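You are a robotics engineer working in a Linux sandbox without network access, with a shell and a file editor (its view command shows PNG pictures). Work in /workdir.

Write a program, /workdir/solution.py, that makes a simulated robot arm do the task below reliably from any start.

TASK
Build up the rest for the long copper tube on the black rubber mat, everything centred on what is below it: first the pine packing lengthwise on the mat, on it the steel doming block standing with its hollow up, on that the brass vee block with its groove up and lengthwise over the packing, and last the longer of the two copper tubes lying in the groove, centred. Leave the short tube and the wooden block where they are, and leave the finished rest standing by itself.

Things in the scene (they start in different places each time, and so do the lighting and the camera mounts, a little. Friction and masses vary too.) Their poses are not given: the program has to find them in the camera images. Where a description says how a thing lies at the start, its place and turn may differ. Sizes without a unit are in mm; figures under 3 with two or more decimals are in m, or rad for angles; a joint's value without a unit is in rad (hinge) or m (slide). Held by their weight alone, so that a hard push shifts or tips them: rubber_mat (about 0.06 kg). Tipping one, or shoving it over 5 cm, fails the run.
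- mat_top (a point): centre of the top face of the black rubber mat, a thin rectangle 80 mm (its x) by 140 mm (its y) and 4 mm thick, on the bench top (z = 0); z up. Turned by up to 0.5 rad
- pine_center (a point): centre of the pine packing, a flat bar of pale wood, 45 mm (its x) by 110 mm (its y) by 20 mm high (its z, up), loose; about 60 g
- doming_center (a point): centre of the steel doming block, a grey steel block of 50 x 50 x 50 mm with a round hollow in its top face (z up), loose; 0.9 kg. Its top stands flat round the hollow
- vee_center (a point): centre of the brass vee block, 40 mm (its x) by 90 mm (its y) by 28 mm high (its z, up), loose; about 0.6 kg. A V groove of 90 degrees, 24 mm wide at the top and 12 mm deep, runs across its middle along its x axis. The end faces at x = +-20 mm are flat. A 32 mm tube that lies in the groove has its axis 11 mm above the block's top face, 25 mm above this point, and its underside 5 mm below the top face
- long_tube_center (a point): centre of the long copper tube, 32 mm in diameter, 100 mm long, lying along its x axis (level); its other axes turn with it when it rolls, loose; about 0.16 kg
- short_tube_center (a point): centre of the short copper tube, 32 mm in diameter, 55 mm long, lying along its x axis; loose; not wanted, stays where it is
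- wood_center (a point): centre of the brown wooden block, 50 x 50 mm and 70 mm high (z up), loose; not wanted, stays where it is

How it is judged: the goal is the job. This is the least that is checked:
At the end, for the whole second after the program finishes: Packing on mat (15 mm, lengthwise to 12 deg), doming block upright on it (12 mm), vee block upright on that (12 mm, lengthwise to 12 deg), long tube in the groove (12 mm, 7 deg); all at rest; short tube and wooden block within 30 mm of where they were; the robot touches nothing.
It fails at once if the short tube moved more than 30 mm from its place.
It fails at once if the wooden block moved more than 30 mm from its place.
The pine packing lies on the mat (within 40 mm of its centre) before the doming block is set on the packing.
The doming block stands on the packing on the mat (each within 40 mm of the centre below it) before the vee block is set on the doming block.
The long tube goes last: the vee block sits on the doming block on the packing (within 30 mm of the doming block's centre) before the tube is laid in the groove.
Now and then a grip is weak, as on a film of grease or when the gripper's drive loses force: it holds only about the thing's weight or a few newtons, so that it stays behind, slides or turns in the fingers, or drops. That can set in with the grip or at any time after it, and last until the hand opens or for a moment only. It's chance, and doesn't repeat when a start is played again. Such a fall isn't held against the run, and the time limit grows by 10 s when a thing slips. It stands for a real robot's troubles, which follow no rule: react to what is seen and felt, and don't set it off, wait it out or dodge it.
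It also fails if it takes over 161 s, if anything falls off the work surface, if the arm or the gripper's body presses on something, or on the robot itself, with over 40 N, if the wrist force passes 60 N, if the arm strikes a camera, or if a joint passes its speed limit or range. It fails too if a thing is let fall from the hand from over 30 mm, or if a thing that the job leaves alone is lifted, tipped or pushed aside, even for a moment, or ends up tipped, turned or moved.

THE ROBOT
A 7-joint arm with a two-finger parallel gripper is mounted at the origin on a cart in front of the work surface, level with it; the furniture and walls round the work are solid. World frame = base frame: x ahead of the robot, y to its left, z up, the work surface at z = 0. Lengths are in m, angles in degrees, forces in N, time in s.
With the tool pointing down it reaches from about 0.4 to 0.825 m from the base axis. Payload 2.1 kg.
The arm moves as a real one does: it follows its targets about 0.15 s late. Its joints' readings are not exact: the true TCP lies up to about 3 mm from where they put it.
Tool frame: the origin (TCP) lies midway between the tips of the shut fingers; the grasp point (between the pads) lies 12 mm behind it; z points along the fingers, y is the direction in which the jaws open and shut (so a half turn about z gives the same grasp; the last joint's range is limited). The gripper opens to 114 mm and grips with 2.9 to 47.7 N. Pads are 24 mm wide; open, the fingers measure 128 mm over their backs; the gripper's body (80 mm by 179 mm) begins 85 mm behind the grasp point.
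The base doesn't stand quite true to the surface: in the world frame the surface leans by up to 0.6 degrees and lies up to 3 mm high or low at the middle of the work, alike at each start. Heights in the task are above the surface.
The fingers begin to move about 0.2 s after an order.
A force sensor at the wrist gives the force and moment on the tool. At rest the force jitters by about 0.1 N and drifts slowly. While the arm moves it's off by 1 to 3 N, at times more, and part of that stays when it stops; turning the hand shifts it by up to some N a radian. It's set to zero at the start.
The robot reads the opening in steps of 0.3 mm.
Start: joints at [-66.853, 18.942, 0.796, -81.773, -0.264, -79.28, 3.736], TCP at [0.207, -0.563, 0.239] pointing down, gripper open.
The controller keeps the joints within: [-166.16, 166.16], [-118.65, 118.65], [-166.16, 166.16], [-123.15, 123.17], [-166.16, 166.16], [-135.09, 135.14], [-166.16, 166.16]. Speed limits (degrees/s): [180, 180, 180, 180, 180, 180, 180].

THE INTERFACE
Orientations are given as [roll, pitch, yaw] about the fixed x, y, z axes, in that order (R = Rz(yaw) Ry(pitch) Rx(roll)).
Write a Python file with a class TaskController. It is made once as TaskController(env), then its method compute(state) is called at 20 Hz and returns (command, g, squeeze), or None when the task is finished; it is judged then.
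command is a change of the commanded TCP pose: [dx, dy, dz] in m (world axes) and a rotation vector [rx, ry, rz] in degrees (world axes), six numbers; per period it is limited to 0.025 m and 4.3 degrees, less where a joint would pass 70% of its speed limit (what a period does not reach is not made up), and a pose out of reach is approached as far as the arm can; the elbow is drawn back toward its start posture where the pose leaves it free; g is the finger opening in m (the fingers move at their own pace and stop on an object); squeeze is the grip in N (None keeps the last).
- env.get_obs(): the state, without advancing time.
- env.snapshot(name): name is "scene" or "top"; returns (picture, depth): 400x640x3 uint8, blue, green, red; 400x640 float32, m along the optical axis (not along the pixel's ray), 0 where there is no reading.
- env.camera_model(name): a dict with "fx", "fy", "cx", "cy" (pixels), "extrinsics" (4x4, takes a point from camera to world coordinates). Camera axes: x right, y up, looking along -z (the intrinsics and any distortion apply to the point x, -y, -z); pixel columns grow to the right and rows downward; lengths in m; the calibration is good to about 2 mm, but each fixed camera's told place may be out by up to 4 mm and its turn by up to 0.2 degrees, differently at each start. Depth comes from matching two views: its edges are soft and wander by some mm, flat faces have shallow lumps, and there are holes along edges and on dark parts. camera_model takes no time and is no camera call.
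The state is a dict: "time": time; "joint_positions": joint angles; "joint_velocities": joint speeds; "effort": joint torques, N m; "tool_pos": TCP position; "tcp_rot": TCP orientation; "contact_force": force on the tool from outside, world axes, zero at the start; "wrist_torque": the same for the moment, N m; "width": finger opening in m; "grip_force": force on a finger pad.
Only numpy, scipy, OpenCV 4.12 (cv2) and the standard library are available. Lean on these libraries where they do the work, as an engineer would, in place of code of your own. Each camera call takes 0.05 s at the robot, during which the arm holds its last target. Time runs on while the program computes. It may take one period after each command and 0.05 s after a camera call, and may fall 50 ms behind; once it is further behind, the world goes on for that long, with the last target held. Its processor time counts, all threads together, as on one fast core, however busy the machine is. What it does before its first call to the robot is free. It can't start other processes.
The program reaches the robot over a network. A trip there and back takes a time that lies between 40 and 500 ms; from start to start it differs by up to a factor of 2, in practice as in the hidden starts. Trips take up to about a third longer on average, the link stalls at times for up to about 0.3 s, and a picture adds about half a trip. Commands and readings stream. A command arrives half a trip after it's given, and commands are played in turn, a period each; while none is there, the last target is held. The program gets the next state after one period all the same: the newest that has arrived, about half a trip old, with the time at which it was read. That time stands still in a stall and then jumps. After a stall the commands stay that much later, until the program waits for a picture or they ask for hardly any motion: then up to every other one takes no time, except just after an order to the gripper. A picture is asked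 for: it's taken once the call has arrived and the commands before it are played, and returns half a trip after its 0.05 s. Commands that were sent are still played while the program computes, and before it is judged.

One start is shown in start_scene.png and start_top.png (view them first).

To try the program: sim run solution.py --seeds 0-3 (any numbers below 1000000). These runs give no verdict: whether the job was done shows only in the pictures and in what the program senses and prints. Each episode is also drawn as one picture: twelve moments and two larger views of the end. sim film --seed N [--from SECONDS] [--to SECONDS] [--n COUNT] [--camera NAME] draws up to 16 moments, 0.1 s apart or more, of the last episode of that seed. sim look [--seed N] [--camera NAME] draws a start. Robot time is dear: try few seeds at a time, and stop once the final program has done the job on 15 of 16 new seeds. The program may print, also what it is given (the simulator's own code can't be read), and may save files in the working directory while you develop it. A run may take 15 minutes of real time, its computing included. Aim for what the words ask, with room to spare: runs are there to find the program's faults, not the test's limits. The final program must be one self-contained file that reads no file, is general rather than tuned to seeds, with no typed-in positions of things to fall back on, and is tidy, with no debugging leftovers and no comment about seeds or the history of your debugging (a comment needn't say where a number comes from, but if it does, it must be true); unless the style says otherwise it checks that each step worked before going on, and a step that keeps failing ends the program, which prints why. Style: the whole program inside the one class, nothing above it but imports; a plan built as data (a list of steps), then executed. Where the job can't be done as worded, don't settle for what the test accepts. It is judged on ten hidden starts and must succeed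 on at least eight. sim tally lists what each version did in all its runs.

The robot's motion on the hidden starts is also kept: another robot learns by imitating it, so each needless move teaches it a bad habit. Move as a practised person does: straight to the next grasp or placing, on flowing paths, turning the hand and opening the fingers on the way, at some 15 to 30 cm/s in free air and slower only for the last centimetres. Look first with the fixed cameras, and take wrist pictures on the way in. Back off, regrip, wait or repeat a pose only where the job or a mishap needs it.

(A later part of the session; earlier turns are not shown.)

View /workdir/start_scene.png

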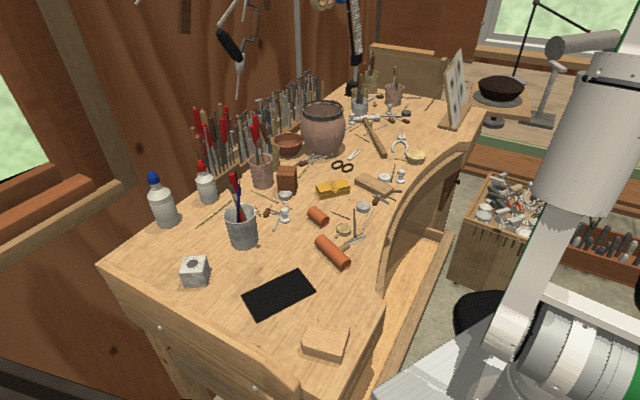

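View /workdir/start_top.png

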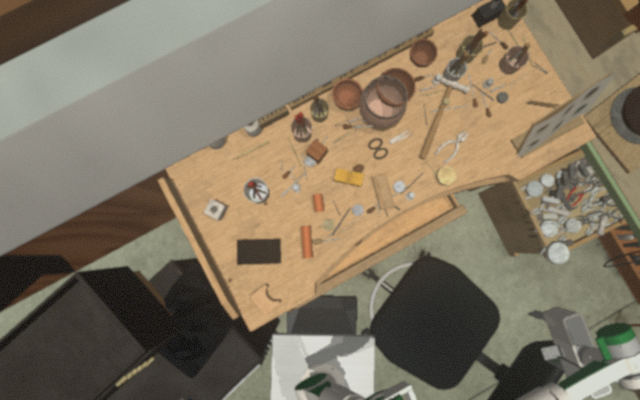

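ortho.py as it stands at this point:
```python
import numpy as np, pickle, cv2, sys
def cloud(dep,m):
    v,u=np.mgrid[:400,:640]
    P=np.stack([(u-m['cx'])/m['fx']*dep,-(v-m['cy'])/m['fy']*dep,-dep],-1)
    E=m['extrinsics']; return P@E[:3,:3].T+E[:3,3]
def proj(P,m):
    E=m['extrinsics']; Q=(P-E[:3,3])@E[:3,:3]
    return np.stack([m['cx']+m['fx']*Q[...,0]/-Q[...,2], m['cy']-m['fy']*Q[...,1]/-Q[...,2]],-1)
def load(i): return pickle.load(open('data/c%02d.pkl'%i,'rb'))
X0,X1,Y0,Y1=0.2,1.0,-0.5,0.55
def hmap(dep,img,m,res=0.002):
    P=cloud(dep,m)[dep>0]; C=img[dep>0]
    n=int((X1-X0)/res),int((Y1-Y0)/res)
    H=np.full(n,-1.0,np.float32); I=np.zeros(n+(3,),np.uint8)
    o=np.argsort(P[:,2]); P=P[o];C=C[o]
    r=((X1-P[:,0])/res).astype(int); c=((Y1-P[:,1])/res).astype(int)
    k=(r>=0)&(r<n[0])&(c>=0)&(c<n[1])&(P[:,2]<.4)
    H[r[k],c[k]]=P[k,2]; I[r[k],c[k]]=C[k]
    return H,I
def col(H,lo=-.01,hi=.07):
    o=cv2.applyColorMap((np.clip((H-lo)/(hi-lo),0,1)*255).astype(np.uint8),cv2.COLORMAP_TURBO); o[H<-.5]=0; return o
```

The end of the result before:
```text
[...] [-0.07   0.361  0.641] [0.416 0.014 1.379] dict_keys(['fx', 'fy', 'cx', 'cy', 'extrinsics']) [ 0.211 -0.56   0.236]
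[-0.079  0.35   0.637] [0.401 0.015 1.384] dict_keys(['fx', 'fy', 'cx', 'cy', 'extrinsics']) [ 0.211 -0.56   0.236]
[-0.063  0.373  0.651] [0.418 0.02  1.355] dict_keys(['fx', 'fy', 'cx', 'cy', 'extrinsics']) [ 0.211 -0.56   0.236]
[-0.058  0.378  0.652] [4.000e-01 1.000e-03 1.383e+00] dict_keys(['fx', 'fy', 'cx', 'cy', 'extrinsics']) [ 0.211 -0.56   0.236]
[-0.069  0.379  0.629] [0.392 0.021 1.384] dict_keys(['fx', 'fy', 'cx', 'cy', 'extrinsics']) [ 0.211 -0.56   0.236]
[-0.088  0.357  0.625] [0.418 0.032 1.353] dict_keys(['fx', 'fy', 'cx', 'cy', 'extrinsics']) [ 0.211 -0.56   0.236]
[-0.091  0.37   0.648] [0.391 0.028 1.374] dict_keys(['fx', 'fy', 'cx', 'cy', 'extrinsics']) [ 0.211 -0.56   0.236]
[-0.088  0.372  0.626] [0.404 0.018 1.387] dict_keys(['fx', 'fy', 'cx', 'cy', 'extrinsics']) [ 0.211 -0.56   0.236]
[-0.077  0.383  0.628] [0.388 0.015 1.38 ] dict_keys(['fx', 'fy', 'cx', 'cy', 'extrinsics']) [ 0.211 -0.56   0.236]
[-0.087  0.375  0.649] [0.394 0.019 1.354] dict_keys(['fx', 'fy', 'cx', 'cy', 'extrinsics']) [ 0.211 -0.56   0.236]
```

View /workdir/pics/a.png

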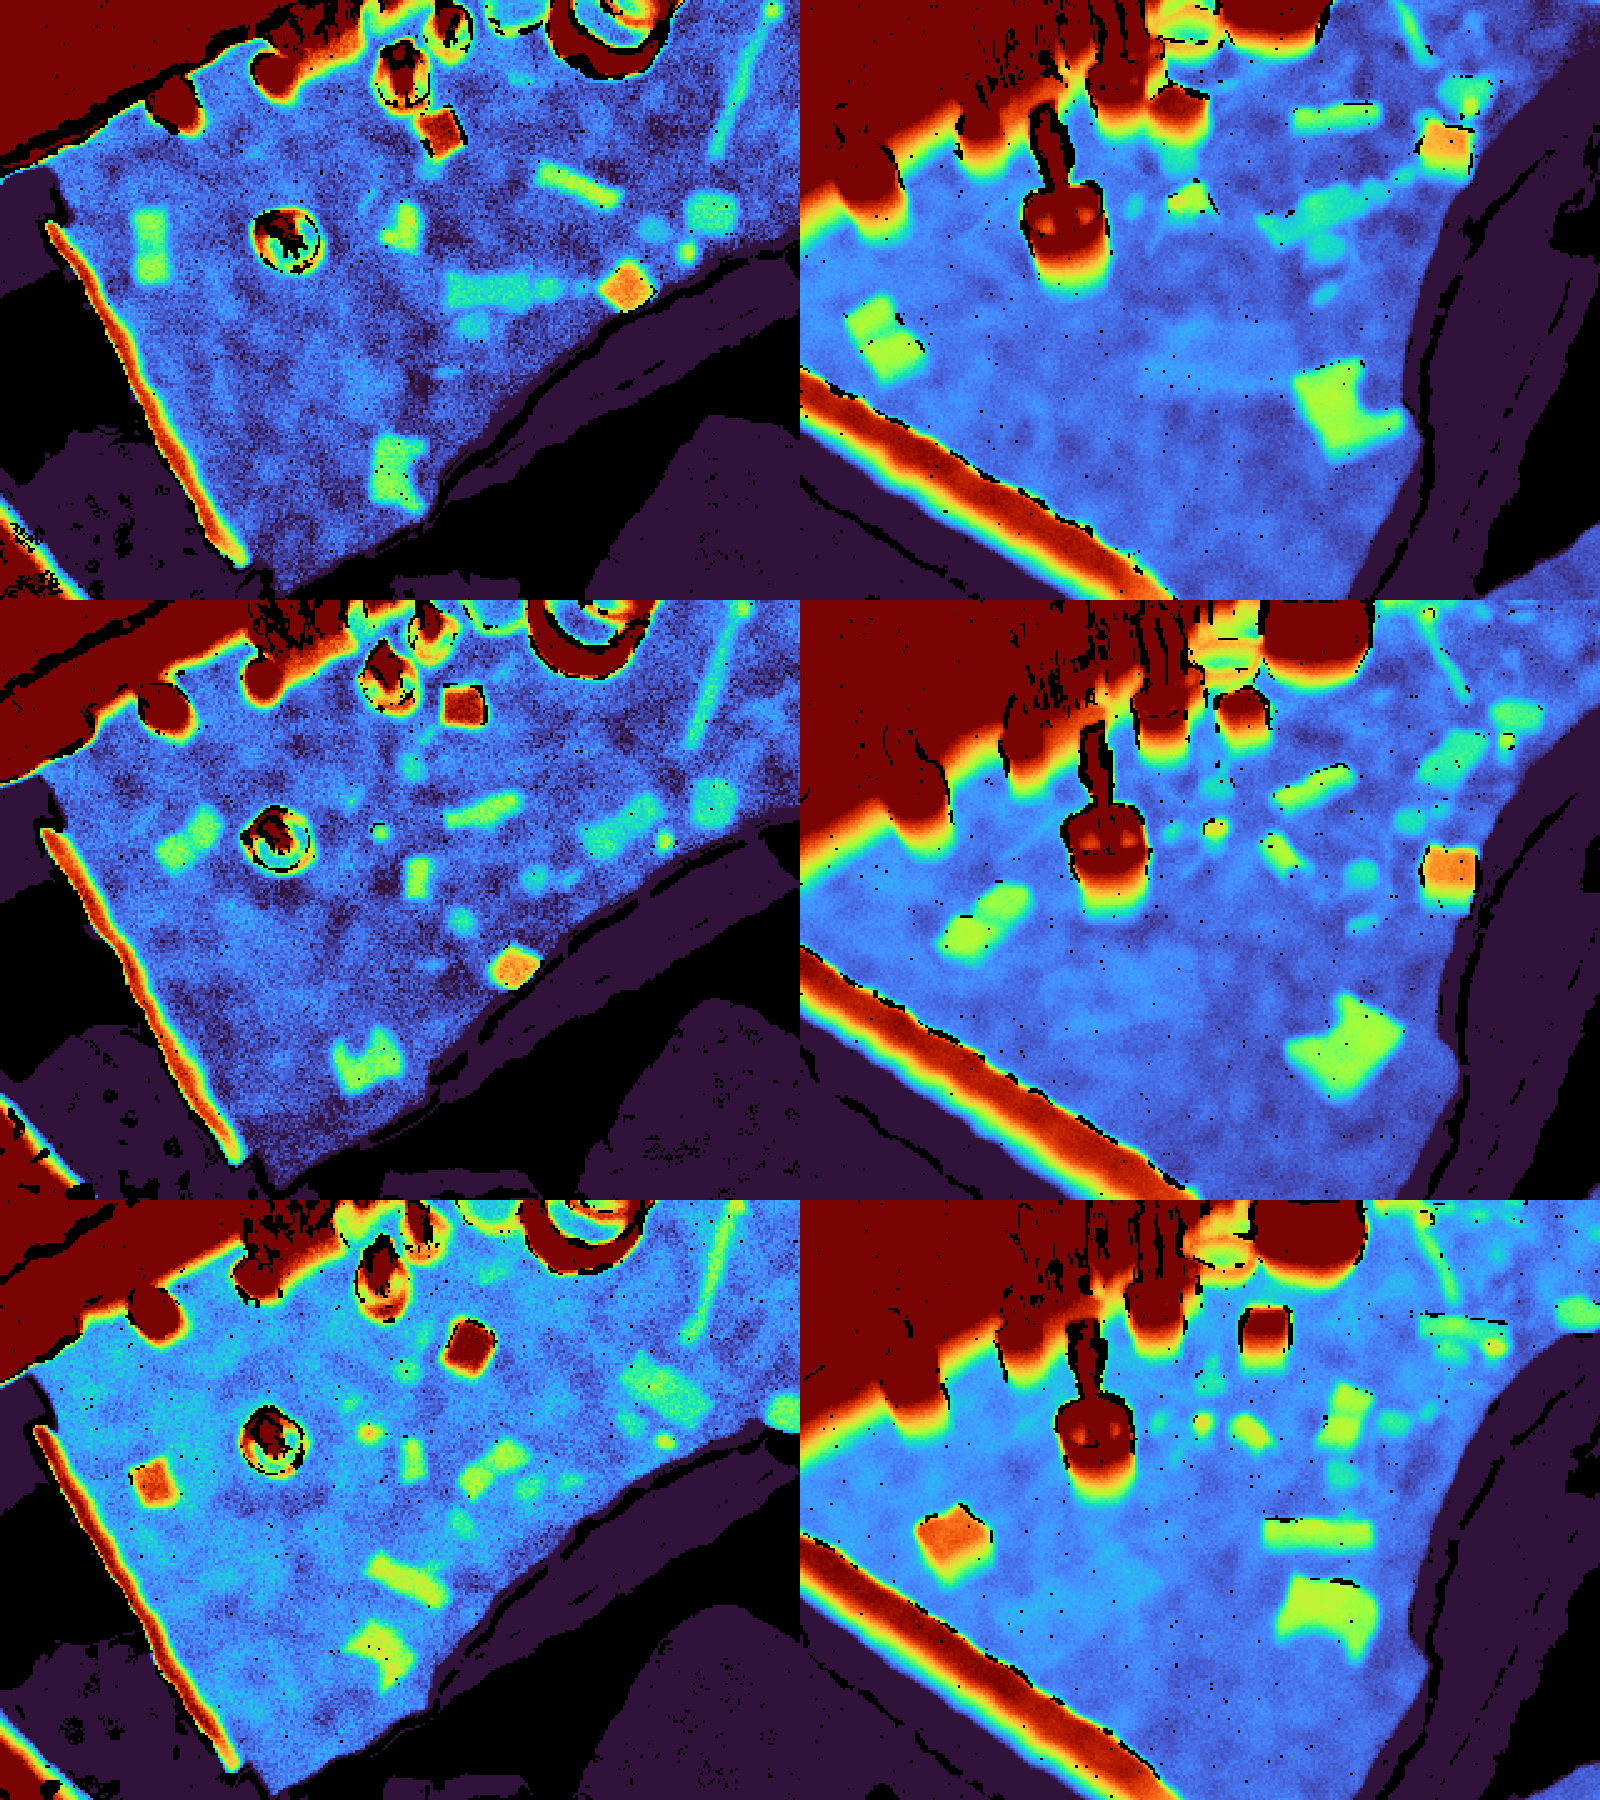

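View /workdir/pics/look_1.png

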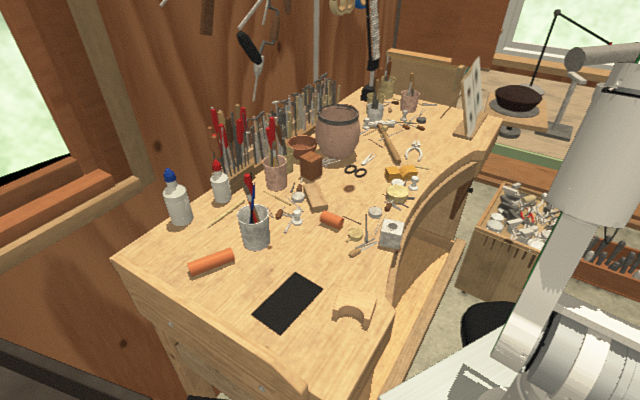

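```bash
cd /workdir; python3 - <<'E'
from ortho import *
import ortho
res=0.003
X0,X1,Y0,Y1=-.1,1.3,-1.0,0.8
n=int((X1-X0)/res),int((Y1-Y0)/res)
outs=[]
for lim in (.35,1.2):
  H=np.full(n,-1.0,np.float32)
  for i in range(12):
    d=load(i)
    for nm in ('top','scene'):
        dep=d[nm][0][1]; P=cloud(dep,d[nm+'_m'])[dep>0]
        r=((X1-P[:,0])/res).astype(int); c=((Y1-P[:,1])/res).astype(int)
        k=(r>=0)&(r<n[0])&(c>=0)&(c<n[1])&(P[:,2]<lim)&(P[:,2]>-.05)
        np.maximum.at(H,(r[k],c[k]),P[k,2])
  o=cv2.resize(col(H,0,lim),None,fx=2,fy=2,interpolation=0)
  for x in np.arange(0,1.3,.2): cv2.putText(o,'%.1f'%x,(0,int((X1-x)/res*2)),0,.5,(255,255,255)); cv2.line(o,(0,int((X1-x)/res*2)),(2000,int((X1-x)/res*2)),(128,128,128))
  for y in np.arange(-.8,.8,.2): cv2.putText(o,'%.1f'%y,(int((Y1-y)/res*2),15),0,.5,(255,255,255));cv2.line(o,(int((Y1-y)/res*2),0),(int((Y1-y)/res*2),2000),(128,128,128))
  o[100:356,-30:]=col(np.linspace(lim,0,256)[:,None].repeat(30,1),0,lim)
  outs.append(o)
cv2.imwrite('pics/a.png',np.vstack(outs))
E
```

View /workdir/pics/a.png

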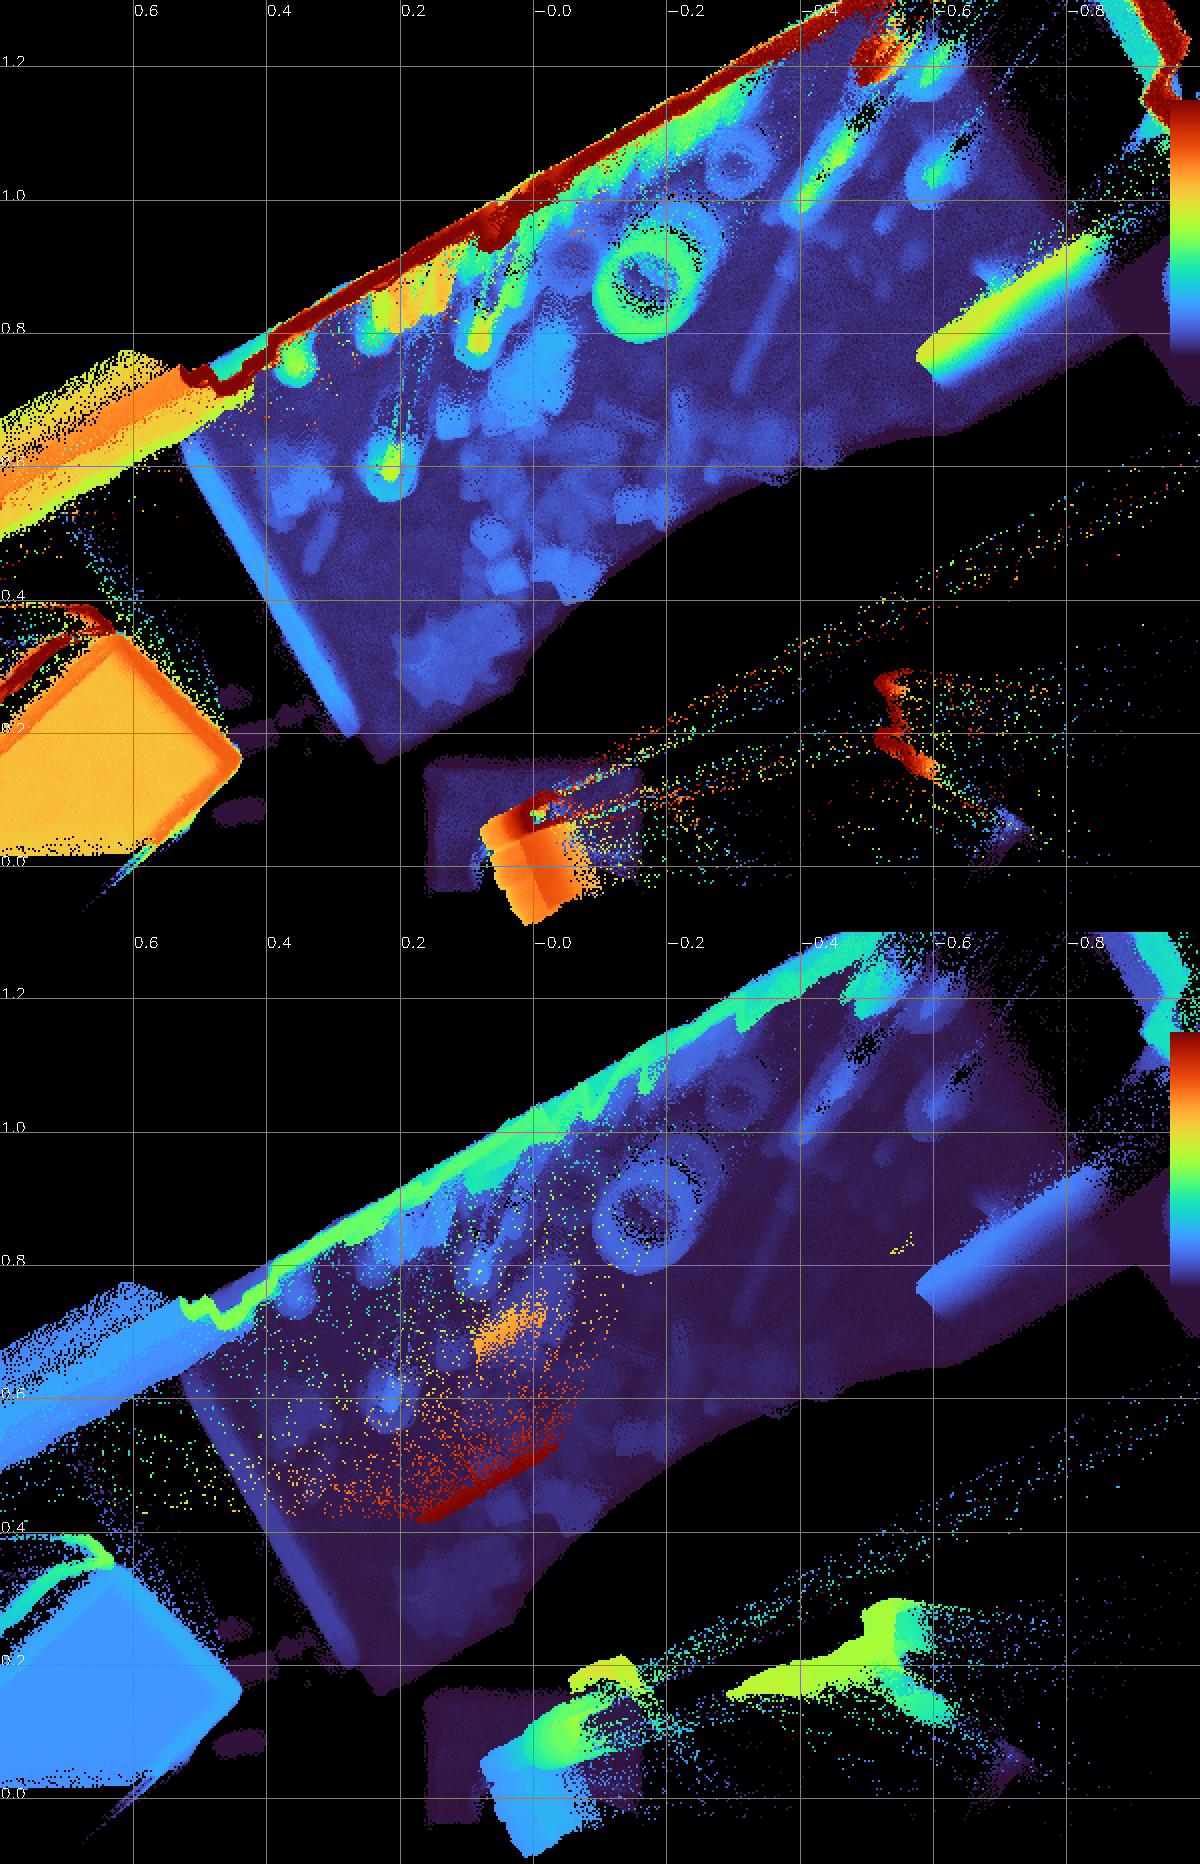

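```bash
cd /workdir; cat > per.py <<'E'
import numpy as np, cv2, time
from ortho import load
RES=.003; X0,Y0=.2,-.5; NX,NY=220,350
GX,GY=np.meshgrid(X0+RES*np.arange(NX),Y0+RES*np.arange(NY),indexing='ij')
def project(v,P):
    Q=(P-v['t'])@v['R']; m=v['m']
    return np.stack([m['cx']-m['fx']*Q[...,0]/Q[...,2], m['cy']+m['fy']*Q[...,1]/Q[...,2]],-1).astype(np.float32)
def prep(img,dep,m):
    E=m['extrinsics']; r,c=np.mgrid[:400,:640]
    rays=np.stack([(c-m['cx'])/m['fx'],(m['cy']-r)/m['fy'],-np.ones_like(dep)],-1)@E[:3,:3].T
    P=E[:3,3]+rays*dep[...,None]
    rad=np.hypot(P[...,0],P[...,1])
    k=(dep>0)&(abs(P[...,2])<.025)&(rad>.3)&(rad<.85)&(P[...,0]>.2)
    Q=P[k]; A=np.c_[Q[:,0]-.55,Q[:,1]-.1,np.ones(len(Q))]; co=np.array([0,0,np.median(Q[:,2])])
    for tol in (.012,.007,.005,.005):
        s=abs(Q[:,2]-A@co)<tol; co=np.linalg.lstsq(A[s],Q[s,2],rcond=None)[0]
    H=(P[...,2]-(P[...,0]-.55)*co[0]-(P[...,1]-.1)*co[1]-co[2]).astype(np.float32)
    H[dep==0]=1; H=cv2.medianBlur(H,3)
    L=np.log(cv2.GaussianBlur(img.astype(np.float32),(0,0),.7)+8)
    L-=np.median(L[k],0)
    return dict(m=m,R=E[:3,:3],t=E[:3,3].copy(),H=H,L=L,co=co,img=img)
def samp(I,uv,b=0): return cv2.remap(I,uv,None,cv2.INTER_LINEAR,borderValue=b)
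def ramp(x,a,b): return np.clip((x-a)/(b-a),0,1)
def colour(name,L):
    b,g,r=L[...,0],L[...,1],L[...,2]; red=r-g; yel=g-b
    if name=='mat': return ramp(r,-.5,-.8)
    if name=='tube': return ramp(red,.12,.25)*ramp(r,-.6,-.4)
    if name=='wood': return ramp(red,.12,.25)*ramp(r,-.1,-.25)
    if name=='vee': return ramp(yel,.15,.35)*ramp(red,.25,.15)
    if name=='dome': return ramp(r-b,-.15,-.3)
    if name=='pine': return ramp(abs(red),.14,.08)*ramp(abs(yel),.2,.12)*ramp(g,-.7,-.5)
PARTS={'mat':('mat',.14,.08,.004),'pine':('pine',.11,.045,.02),'dome':('dome',.05,.05,.05),'vee':('vee',.09,.04,.028),'tube':('tube',.1,.032,.032),'short':('tube',.055,.032,.032),'wood':('wood',.05,.05,.07)}
def find(views,name,base=0):
    cl,a,b,h=PARTS[name]
    z=base+(h*.7 if cl=='tube' else h)
    M=0;V=0
    for v in views:
        uv=project(v,np.stack([GX,GY,np.full_like(GX,z)],-1))
        d=samp(v['H'],uv,1)-z
        tol=.014 if name=='pine' else .024
        m=ramp(abs(d),tol,tol*.4)*colour(cl,samp(v['L'],uv))
        M=M+m; V=V+(d<.025)
    M=M.astype(np.float32)/2; V=V.astype(np.float32)/2
    n=int((np.hypot(a,b)/2+.015)/RES); u,w=np.mgrid[-n:n+1,-n:n+1]*RES
    best=(-9,)
    for yaw in np.radians(np.arange(0,90 if a==b else 180,10)):
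        d=np.maximum(abs(u*np.cos(yaw)+w*np.sin(yaw))-a/2,abs(w*np.cos(yaw)-u*np.sin(yaw))-b/2)
        ins=ramp(d,.001,-.002).astype(np.float32); ring=(ramp(d,.001,.004)*ramp(d,.013,.01)).astype(np.float32)
        S=cv2.filter2D(M,-1,ins/ins.sum()-1.5*ring/ring.sum())
        i=np.unravel_index(S.argmax(),S.shape)
        if S[i]>best[0]: best=(S[i],np.array([GX[i],GY[i],yaw]),S)
    S=best[2].copy(); S[np.hypot(GX-best[1][0],GY-best[1][1])<.06]=0
    return best[0],best[1],S.max()
def outline(name,eye):
    cl,a,b,h=PARTS[name]; segs=[]
    if cl=='tube':
        r=h/2; e=eye-[0,0,r]; mid=np.arctan2(e[2],e[1])
        ring=lambda x,t: np.array([x,r*np.cos(t),r+r*np.sin(t)])
        for t in (mid-np.pi/2,mid+np.pi/2):
            segs+=[(ring(-a/2,t),ring(0,t)),(ring(0,t),ring(a/2,t))]
        for x in(-a/2,a/2):
            ts=mid+(np.pi if x*e[0]>0 else 0)+np.linspace(-np.pi/2,np.pi/2,5)
            segs+=[(ring(x,s),ring(x,t)) for s,t in zip(ts,ts[1:])]
    else:
        half=np.array([a,b,h])/2; c=np.array([0,0,h/2]); e=eye-c
        for i in range(3):
            j,k=(i+1)%3,(i+2)%3
            for sj in(-1,1):
                for sk in(-1,1):
                    fj,fk=sj*e[j]>half[j],sk*e[k]>half[k]
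                    if not(fj or fk): continue
                    if name=='mat' and fj==fk: continue
                    p=np.zeros(3);p[j]=sj*half[j];p[k]=sk*half[k]; q=np.zeros(3);q[i]=half[i]
                    segs+=[(c+p-q,c+p),(c+p,c+p+q)]
    return np.array(segs)
def rz(a): return np.array([[np.cos(a),-np.sin(a),0],[np.sin(a),np.cos(a),0],[0,0,1]])
def refine(views,name,pose,base=0,span=.006):
    pose=pose.copy(); pre=[]
    for v in views:
        S=outline(name,(v['t']-[pose[0],pose[1],base])@rz(pose[2]))
        f=(np.arange(6)+.5)/6
        pts=S[:,None,0]+f[:,None]*(S[:,None,1]-S[:,None,0])
        uv=project(v,S@rz(pose[2]).T+[pose[0],pose[1],base]); d=uv[:,1]-uv[:,0]; ln=np.linalg.norm(d,axis=1)+1e-6
        pre.append((v,pts,(d[:,::-1]*[1,-1]/ln[:,None]).astype(np.float32),ln))
    g=np.stack(np.meshgrid(*[np.linspace(-1,1,7)]*3),-1).reshape(-1,3)
    for sp in (span,span/3,span/9):
        C=pose+g*[sp,sp,sp/PARTS[name][1]*2]; c,s=np.cos(C[:,2])[:,None],np.sin(C[:,2])[:,None]; sc=0
        for v,pts,nrm,ln in pre:
            p=pts.reshape(-1,3)
            W=np.stack([C[:,:1]+c*p[:,0]-s*p[:,1],C[:,1:2]+s*p[:,0]+c*p[:,1],base+0*c+p[:,2]],-1)
            uv=project(v,W); n=np.repeat(nrm,6,0)
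            G=(samp(v['L'],uv+n)-samp(v['L'],uv-n)).reshape(len(C),-1,6,3).mean(2)
            lum=G.mean(-1,keepdims=True); G=(G-lum)*2.5+lum
            sc=sc+np.sqrt(np.linalg.norm(G,axis=-1)+.01)@ln
        pose=C[sc.argmax()]
    return pose
def draw(v,name,pose,im,f,base=0):
    S=outline(name,(v['t']-[pose[0],pose[1],base])@rz(pose[2]))
    for a,b in (project(v,S@rz(pose[2]).T+[pose[0],pose[1],base])+.5)*f-.5: cv2.line(im,tuple(a.round().astype(int)),tuple(b.round().astype(int)),(0,255,0),1)
if __name__=='__main__':
    rows=[]
    np.set_printoptions(precision=1,suppress=True,linewidth=200)
    for i in range(12):
        d=load(i); t=time.time(); vs=[prep(*d[n][0],d[n+'_m']) for n in('top','scene')]; row=[]
        print(i,[v['co']*1000 for v in vs])
        for name in PARTS:
            s,p,s2=find(vs,name); ps=[refine([v],name,p) for v in vs]
            k=np.array([1000,1000,57.3])
            print('  %5s %.2f %.2f'%(name,s,s2),p*k,(ps[0]-p)*k,'diff',(ps[0]-ps[1])*k)
            if name in('short','wood','mat'):continue
            for v,q in zip(vs,ps):
                im=cv2.resize(v['img'],None,fx=4,fy=4,interpolation=cv2.INTER_CUBIC); draw(v,name,q,im,4)
                u=(project(v,np.array([q[0],q[1],.02]))*4).astype(int); row.append(im[u[1]-90:u[1]+90,u[0]-110:u[0]+110])
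        rows.append(np.hstack(row))
    cv2.imwrite('pics/a.png',np.vstack(rows))
    for i in range(3): print(np.round(load(i)['st']['joint_positions'],3).tolist())
E
python3 per.py
```

View /workdir/pics/a.png

```text
0 [array([ 6.1,  5.2, -1.9]), array([6.3, 8.1, 0.3])]
    mat 0.91 0.28 [428. 145.  60.] [3.8 0.  2.5] diff [4.9 2.  0.9]
   pine 0.59 0.38 [539. -23.  90.] [ 4.2 -3.3  2.5] diff [2.9 0.  0.9]
   dome 0.66 0.40 [ 542. -194.   50.] [ 0.9 -0.9 -7.1] diff [7.1 0.4 0. ]
    vee 0.85 0.18 [593. 394.  10.] [ 2.  -0.2 -2. ] diff [2.4 0.9 0.3]
   tube 0.67 0.12 [ 671. -137.   70.] [ 4.2 -0.7 -1.3] diff [ 8.4  0.2 -0. ]
  short 0.72 0.39 [617.  70. 170.] [-0.7  0.4  0.9] diff [5.1 2.2 1.9]
   wood 0.28 0.05 [728.  40.  20.] [ 8.7 -5.1  5.1] diff [6.2 1.8 2. ]
1 [array([10.1,  7.9,  3. ]), array([8.8, 7.2, 1.9])]
    mat 0.91 0.29 [392. 220. 120.] [-1.1  1.8 -4. ] diff [-4.   4.9  0.4]
   pine 0.78 0.33 [674.  16. 170.] [-3.6  1.6 -4.2] diff [-8.4  6.2 -0.9]
   dome 0.73 0.39 [437. -71.  50.] [ 2.2 -2.7 -4.6] diff [-2.   2.4  1. ]
    vee 0.72 0.06 [ 653. -266.   70.] [1.1 0.2 1.4] diff [-3.1  3.6  3.1]
   tube 0.83 0.19 [560. 334.  90.] [-0.9  3.6  2. ] diff [-6.9  4.9  0.5]
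  short 0.81 0.36 [563.  25.  30.] [-4.   1.1  0.5] diff [-4.9  5.1  1.4]
   wood 0.46 0.10 [782. -26.  10.] [ 4.4 -1.8  8.1] diff [-4.2  4.4 15.8]
2 [array([8.6, 2.2, 7.9]), array([11.9,  2.2,  3.6])]
    mat 0.89 0.30 [473. 163.  90.] [-1.3 -2.4  4.7] diff [-3.6 -3.1  0.2]
   pine 0.71 0.36 [575. 349. 140.] [-2.  -6.7  6.3] diff [-6.  -8.   0.7]
   dome 0.65 0.47 [452. -29.  10.] [  0.9  -1.6 -11.2] diff [-3.8 -3.1  4.6]
    vee 0.67 0.12 [659.  46.  10.] [ 3.6 -3.8 -1.1] diff [-5.1 -3.3  1.7]
   tube 0.84 0.34 [557. -80.  40.] [-1.8 -2.9 -0.3] diff [-3.3 -2.9 -0.5]
  short 0.74 0.43 [557.  34.  10.] [-3.8 -2.2  3.2] diff [-3.8 -4.   1.9]
   wood 0.36 0.07 [758. -23.  30.] [ 2.2 -0.7 -6.6] diff [ -6.4   0.7 -19.4]
3 [array([10.4,  5.9,  1.9]), array([10.1,  8.2,  1.2])]
    mat 0.86 0.25 [449. 229.  70.] [ 4.4 -1.1 -3.1] diff [ 5.6 -2.2  0.5]
   pine 0.77 0.31 [635.   7. 110.] [-1.3  0.2  1.9] diff [ 1.6 -2.   0.7]
   dome 0.62 0.35 [494.  61.  50.] [  5.8  -2.4 -13.2] diff [ 6.4 -2.4  1. ]
    vee 0.68 0.18 [572. -92. 120.] [ 6.2 -0.9  0. ] diff [ 9.1 -6.7 -1.7]
   tube 0.79 0.36 [551. 385.  20.] [-0.7 -3.6 -2.3] diff [ 3.1 -1.3  0. ]
  short 0.78 0.46 [698. 142. 170.] [-1.1 -2.   2.8] diff [ 3.6 -1.1 -2.3]
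   wood 0.34 0.07 [713.  37.  50.] [  7.8  -0.7 -14.3] diff [ 6.  -5.1 -1. ]
4 [array([ 6.3,  5.2, -0.6]), array([8.1, 3.2, 1.6])]
    mat 0.91 0.29 [461. 148.  70.] [-1.3  1.3 -3.8] diff [-4.7  1.3  0.4]
   pine 0.76 0.23 [ 608. -209.   50.] [-1.6  1.3  1.6] diff [-8.2  5.6 -1.2]
   dome 0.72 0.41 [662.   7.  30.] [  1.8  -0.9 -11.2] diff [-6.9  0.9 -3.1]
    vee 0.77 0.08 [518. -41.  60.] [ 0.9 -0.4  4. ] diff [-5.1  0.9 -0. ]
   tube 0.80 0.48 [488. 319. 160.] [-3.8  0.4 -2. ] diff [-3.1 -0.7  0. ]
  short 0.71 0.57 [584.  61. 170.] [-6.9  0.2 -3.7] diff [-5.1  0.4  0.5]
   wood 0.58 0.10 [668. 121.  10.] [ 0.2 -1.8 -2. ] diff [-7.3 -1.3 10.2]
5 [array([11.4,  3.3, 10.7]), array([10.1,  4. ,  8.4])]
    mat 0.90 0.30 [458. 142.  80.] [-3.3 -2.2  3.1] diff [-5.1 -1.6  0.2]
   pine 0.70 0.27 [533. -56.  10.] [-6.7  1.1  4.2] diff [-8.9  2.  -0.9]
   dome 0.73 0.42 [584. 337.  30.] [ 1.3 -2.2  5.6] diff [-7.3 -1.6  2.5]
    vee 0.76 0.16 [ 638. -218.  160.] [-1.1 -2.4 -3.7] diff [-4.  -0.9  0.8]
   tube 0.63 0.21 [707.  64. 130.] [-5.8  2.4  1. ] diff [-8.2  0.  -1.3]
  short 0.61 0.33 [590.  49. 170.] [-6.7 -2.9  4.2] diff [-6.2 -0.9 -0.5]
   wood 0.37 0.24 [797. -29.  20.] [-2.4 -2.7  7.1] diff [ -9.1   2.  -10.7]
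6 [array([ 6.4,  3.5, -1.5]), array([9.8, 4.4, 0.6])]
    mat 0.93 0.30 [479. 253.  80.] [-2.  -1.3 -2.4] diff [-5.8 -0.2  0.2]
   pine 0.73 0.27 [ 617. -212.  120.] [-3.6  7.6 -2.3] diff [-6.7  5.3 -0.2]
   dome 0.68 0.30 [434. -65.  50.] [ 0.4 -4.2  1.5] diff [-3.8 -0.4  2. ]
    vee 0.76 0.09 [602. 337. 130.] [ 1.6 -1.6 -2. ] diff [-6.9 -2.2 -0.8]
   tube 0.70 0.16 [638. -35. 100.] [-3.8  5.6  1. ] diff [-6.9  1.8 -0.8]
  short 0.71 0.33 [557.  49.   0.] [-8.   0.4 -1.4] diff [-6.7 -1.1  1.9]
   wood 0.50 0.30 [752.  -5.   0.] [ 8.7 -6.7 -1.5] diff [ 14.7 -14.   15.8]
7 [array([12.9,  6.4,  1.3]), array([9.9, 6.9, 1.1])]
    mat 0.89 0.29 [428. 262.  70.] [ 1.3 -1.8  4.2] diff [ 2.4 -0.2  0.5]
   pine 0.84 0.35 [587. 367. 130.] [ 0.  -5.1 -2.8] diff [-0.2 -4.9  0.9]
   dome 0.63 0.38 [ 539. -149.   10.] [ 6.2 -0.4  0. ] diff [ 6.4 -0.4  3.6]
    vee 0.79 0.15 [437.  88.   0.] [ 4.7 -2.2 -2. ] diff [ 4.7 -1.1  2.3]
   tube 0.63 0.13 [ 596. -335.   80.] [ 4.2 -1.1 -1. ] diff [ 7.8 -7.6  1.3]
  short 0.78 0.34 [596.  31.  10.] [ 0.  -0.2 -1.4] diff [ 4.9 -1.8  2.3]
   wood 0.44 0.12 [725. -20.  50.] [ 8.7 -3.3  1. ] diff [ 0.4 -1.3 -2. ]
8 [array([6.5, 7.1, 4.8]), array([12. ,  3.8,  3.6])]
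    mat 0.89 0.31 [467. 277. 110.] [-4.4  1.6 -3.8] diff [-6.9 -0.2 -0.2]
   pine 0.65 0.23 [ 659. -278.   50.] [0.9 0.2 0. ] diff [-6.2  3.1 -0.7]
   dome 0.74 0.32 [551. 367.  10.] [-0.2 -1.6  8.7] diff [-8.2 -1.6  1. ]
    vee 0.78 0.17 [566. -53. 130.] [-1.8  1.3  4.8] diff [-6.9  0.9 -0.8]
   tube 0.76 0.19 [428.  58.  60.] [-1.3  0.4  0.8] diff [-5.6 -0.9  0. ]
  short 0.72 0.36 [581.  52.  10.] [-2.  -1.3 -0.5] diff [-7.8 -0.4  2.3]
   wood 0.56 0.24 [707. -26.  60.] [ 2.9 -3.8  0.5] diff [-5.8 -1.8  0.5]
9 [array([11.4,  9.5, -4.6]), array([12.5,  5.3,  7.9])]
    mat 0.91 0.29 [455. 127.  70.] [ 0.2  0.7 -0.5] diff [-2.2  1.3  0. ]
   pine 0.75 0.37 [ 578. -212.    0.] [ 4.4  6.2 -2.1] diff [-2.7  6.9 -2.3]
   dome 0.68 0.44 [422. -62.  20.] [ 6.4 -4.4  1. ] diff [ 0.7 -1.3  0. ]
    vee 0.82 0.16 [557. 373. 160.] [ 0.4  0.2 -2. ] diff [-4.9  0.2 -0.6]
   tube 0.79 0.22 [614. -95. 120.] [0.7 3.8 0.8] diff [-1.3  2.4 -0.8]
  short 0.77 0.30 [524.   1.  10.] [-3.1  0.9  2.8] diff [-0.9  3.6 -0.5]
   wood 0.27 0.06 [686.  13.  80.] [ 6.  -1.8  8.1] diff [-2.7  1.3 10.7]
10 [array([6.4, 3.4, 4.7]), array([8.8, 7.7, 4. ])]
    mat 0.85 0.24 [392. 229. 110.] [ 4.4  0.4 -4. ] diff [ 6.7 -0.4  0.4]
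   pine 0.82 0.30 [614. -77.  70.] [ 0.7 -1.3  3.5] diff [2.  1.6 1.4]
   dome 0.64 0.45 [680.  55.   0.] [ 1.3 -0.9 10.2] diff [3.3 1.1 0.5]
    vee 0.66 0.07 [602. 355.  50.] [ 4.2  0.9 -4.5] diff [ 3.6 -0.4  1.4]
   tube 0.82 0.47 [494.  37. 150.] [ 0.4  0.7 -0.5] diff [5.6 0.7 0.5]
  short 0.81 0.62 [578.  85. 160.] [-1.8  1.6  3.2] diff [ 3.3  0.4 -0.5]
   wood 0.48 0.23 [758.   4.  10.] [ 6.4 -3.1  7.6] diff [ 0.7  2.9 -5.1]
11 [array([ 6. ,  4.1, 12.1]), array([7.8, 4.4, 4.1])]
    mat 0.91 0.30 [422. 238.  60.] [-1.1  0.7  3.6] diff [-2.7  0.   0. ]
   pine 0.74 0.26 [641. -77.  90.] [ 3.1 -3.3  1.2] diff [-0.2 -0.7 -0.7]
   dome 0.72 0.47 [431.  43.  20.] [ 4.9 -3.6  0. ] diff [-2.7 -0.9  0.5]
    vee 0.73 0.08 [599. 373.  90.] [2.7 0.7 2.5] diff [-5.1 -1.1 -0.6]
   tube 0.72 0.45 [ 674. -218.    0.] [-1.6 -4.7 -1.5] diff [ 0.2  0.  -1. ]
  short 0.74 0.49 [554.  28. 160.] [-2.7  0.   3.7] diff [-4.2  0.  -0.9]
   wood 0.37 0.09 [722.  16.  40.] [ 6.4 -3.3 -7.1] diff [-2.2 -0.4 -9.7]
[-66.761, 18.942, 1.008, -82.017, 0.015, -79.277, 3.811]
[-66.761, 18.942, 1.008, -82.017, 0.015, -79.277, 3.811]
[-66.761, 18.942, 1.008, -82.017, 0.015, -79.277, 3.811]
```

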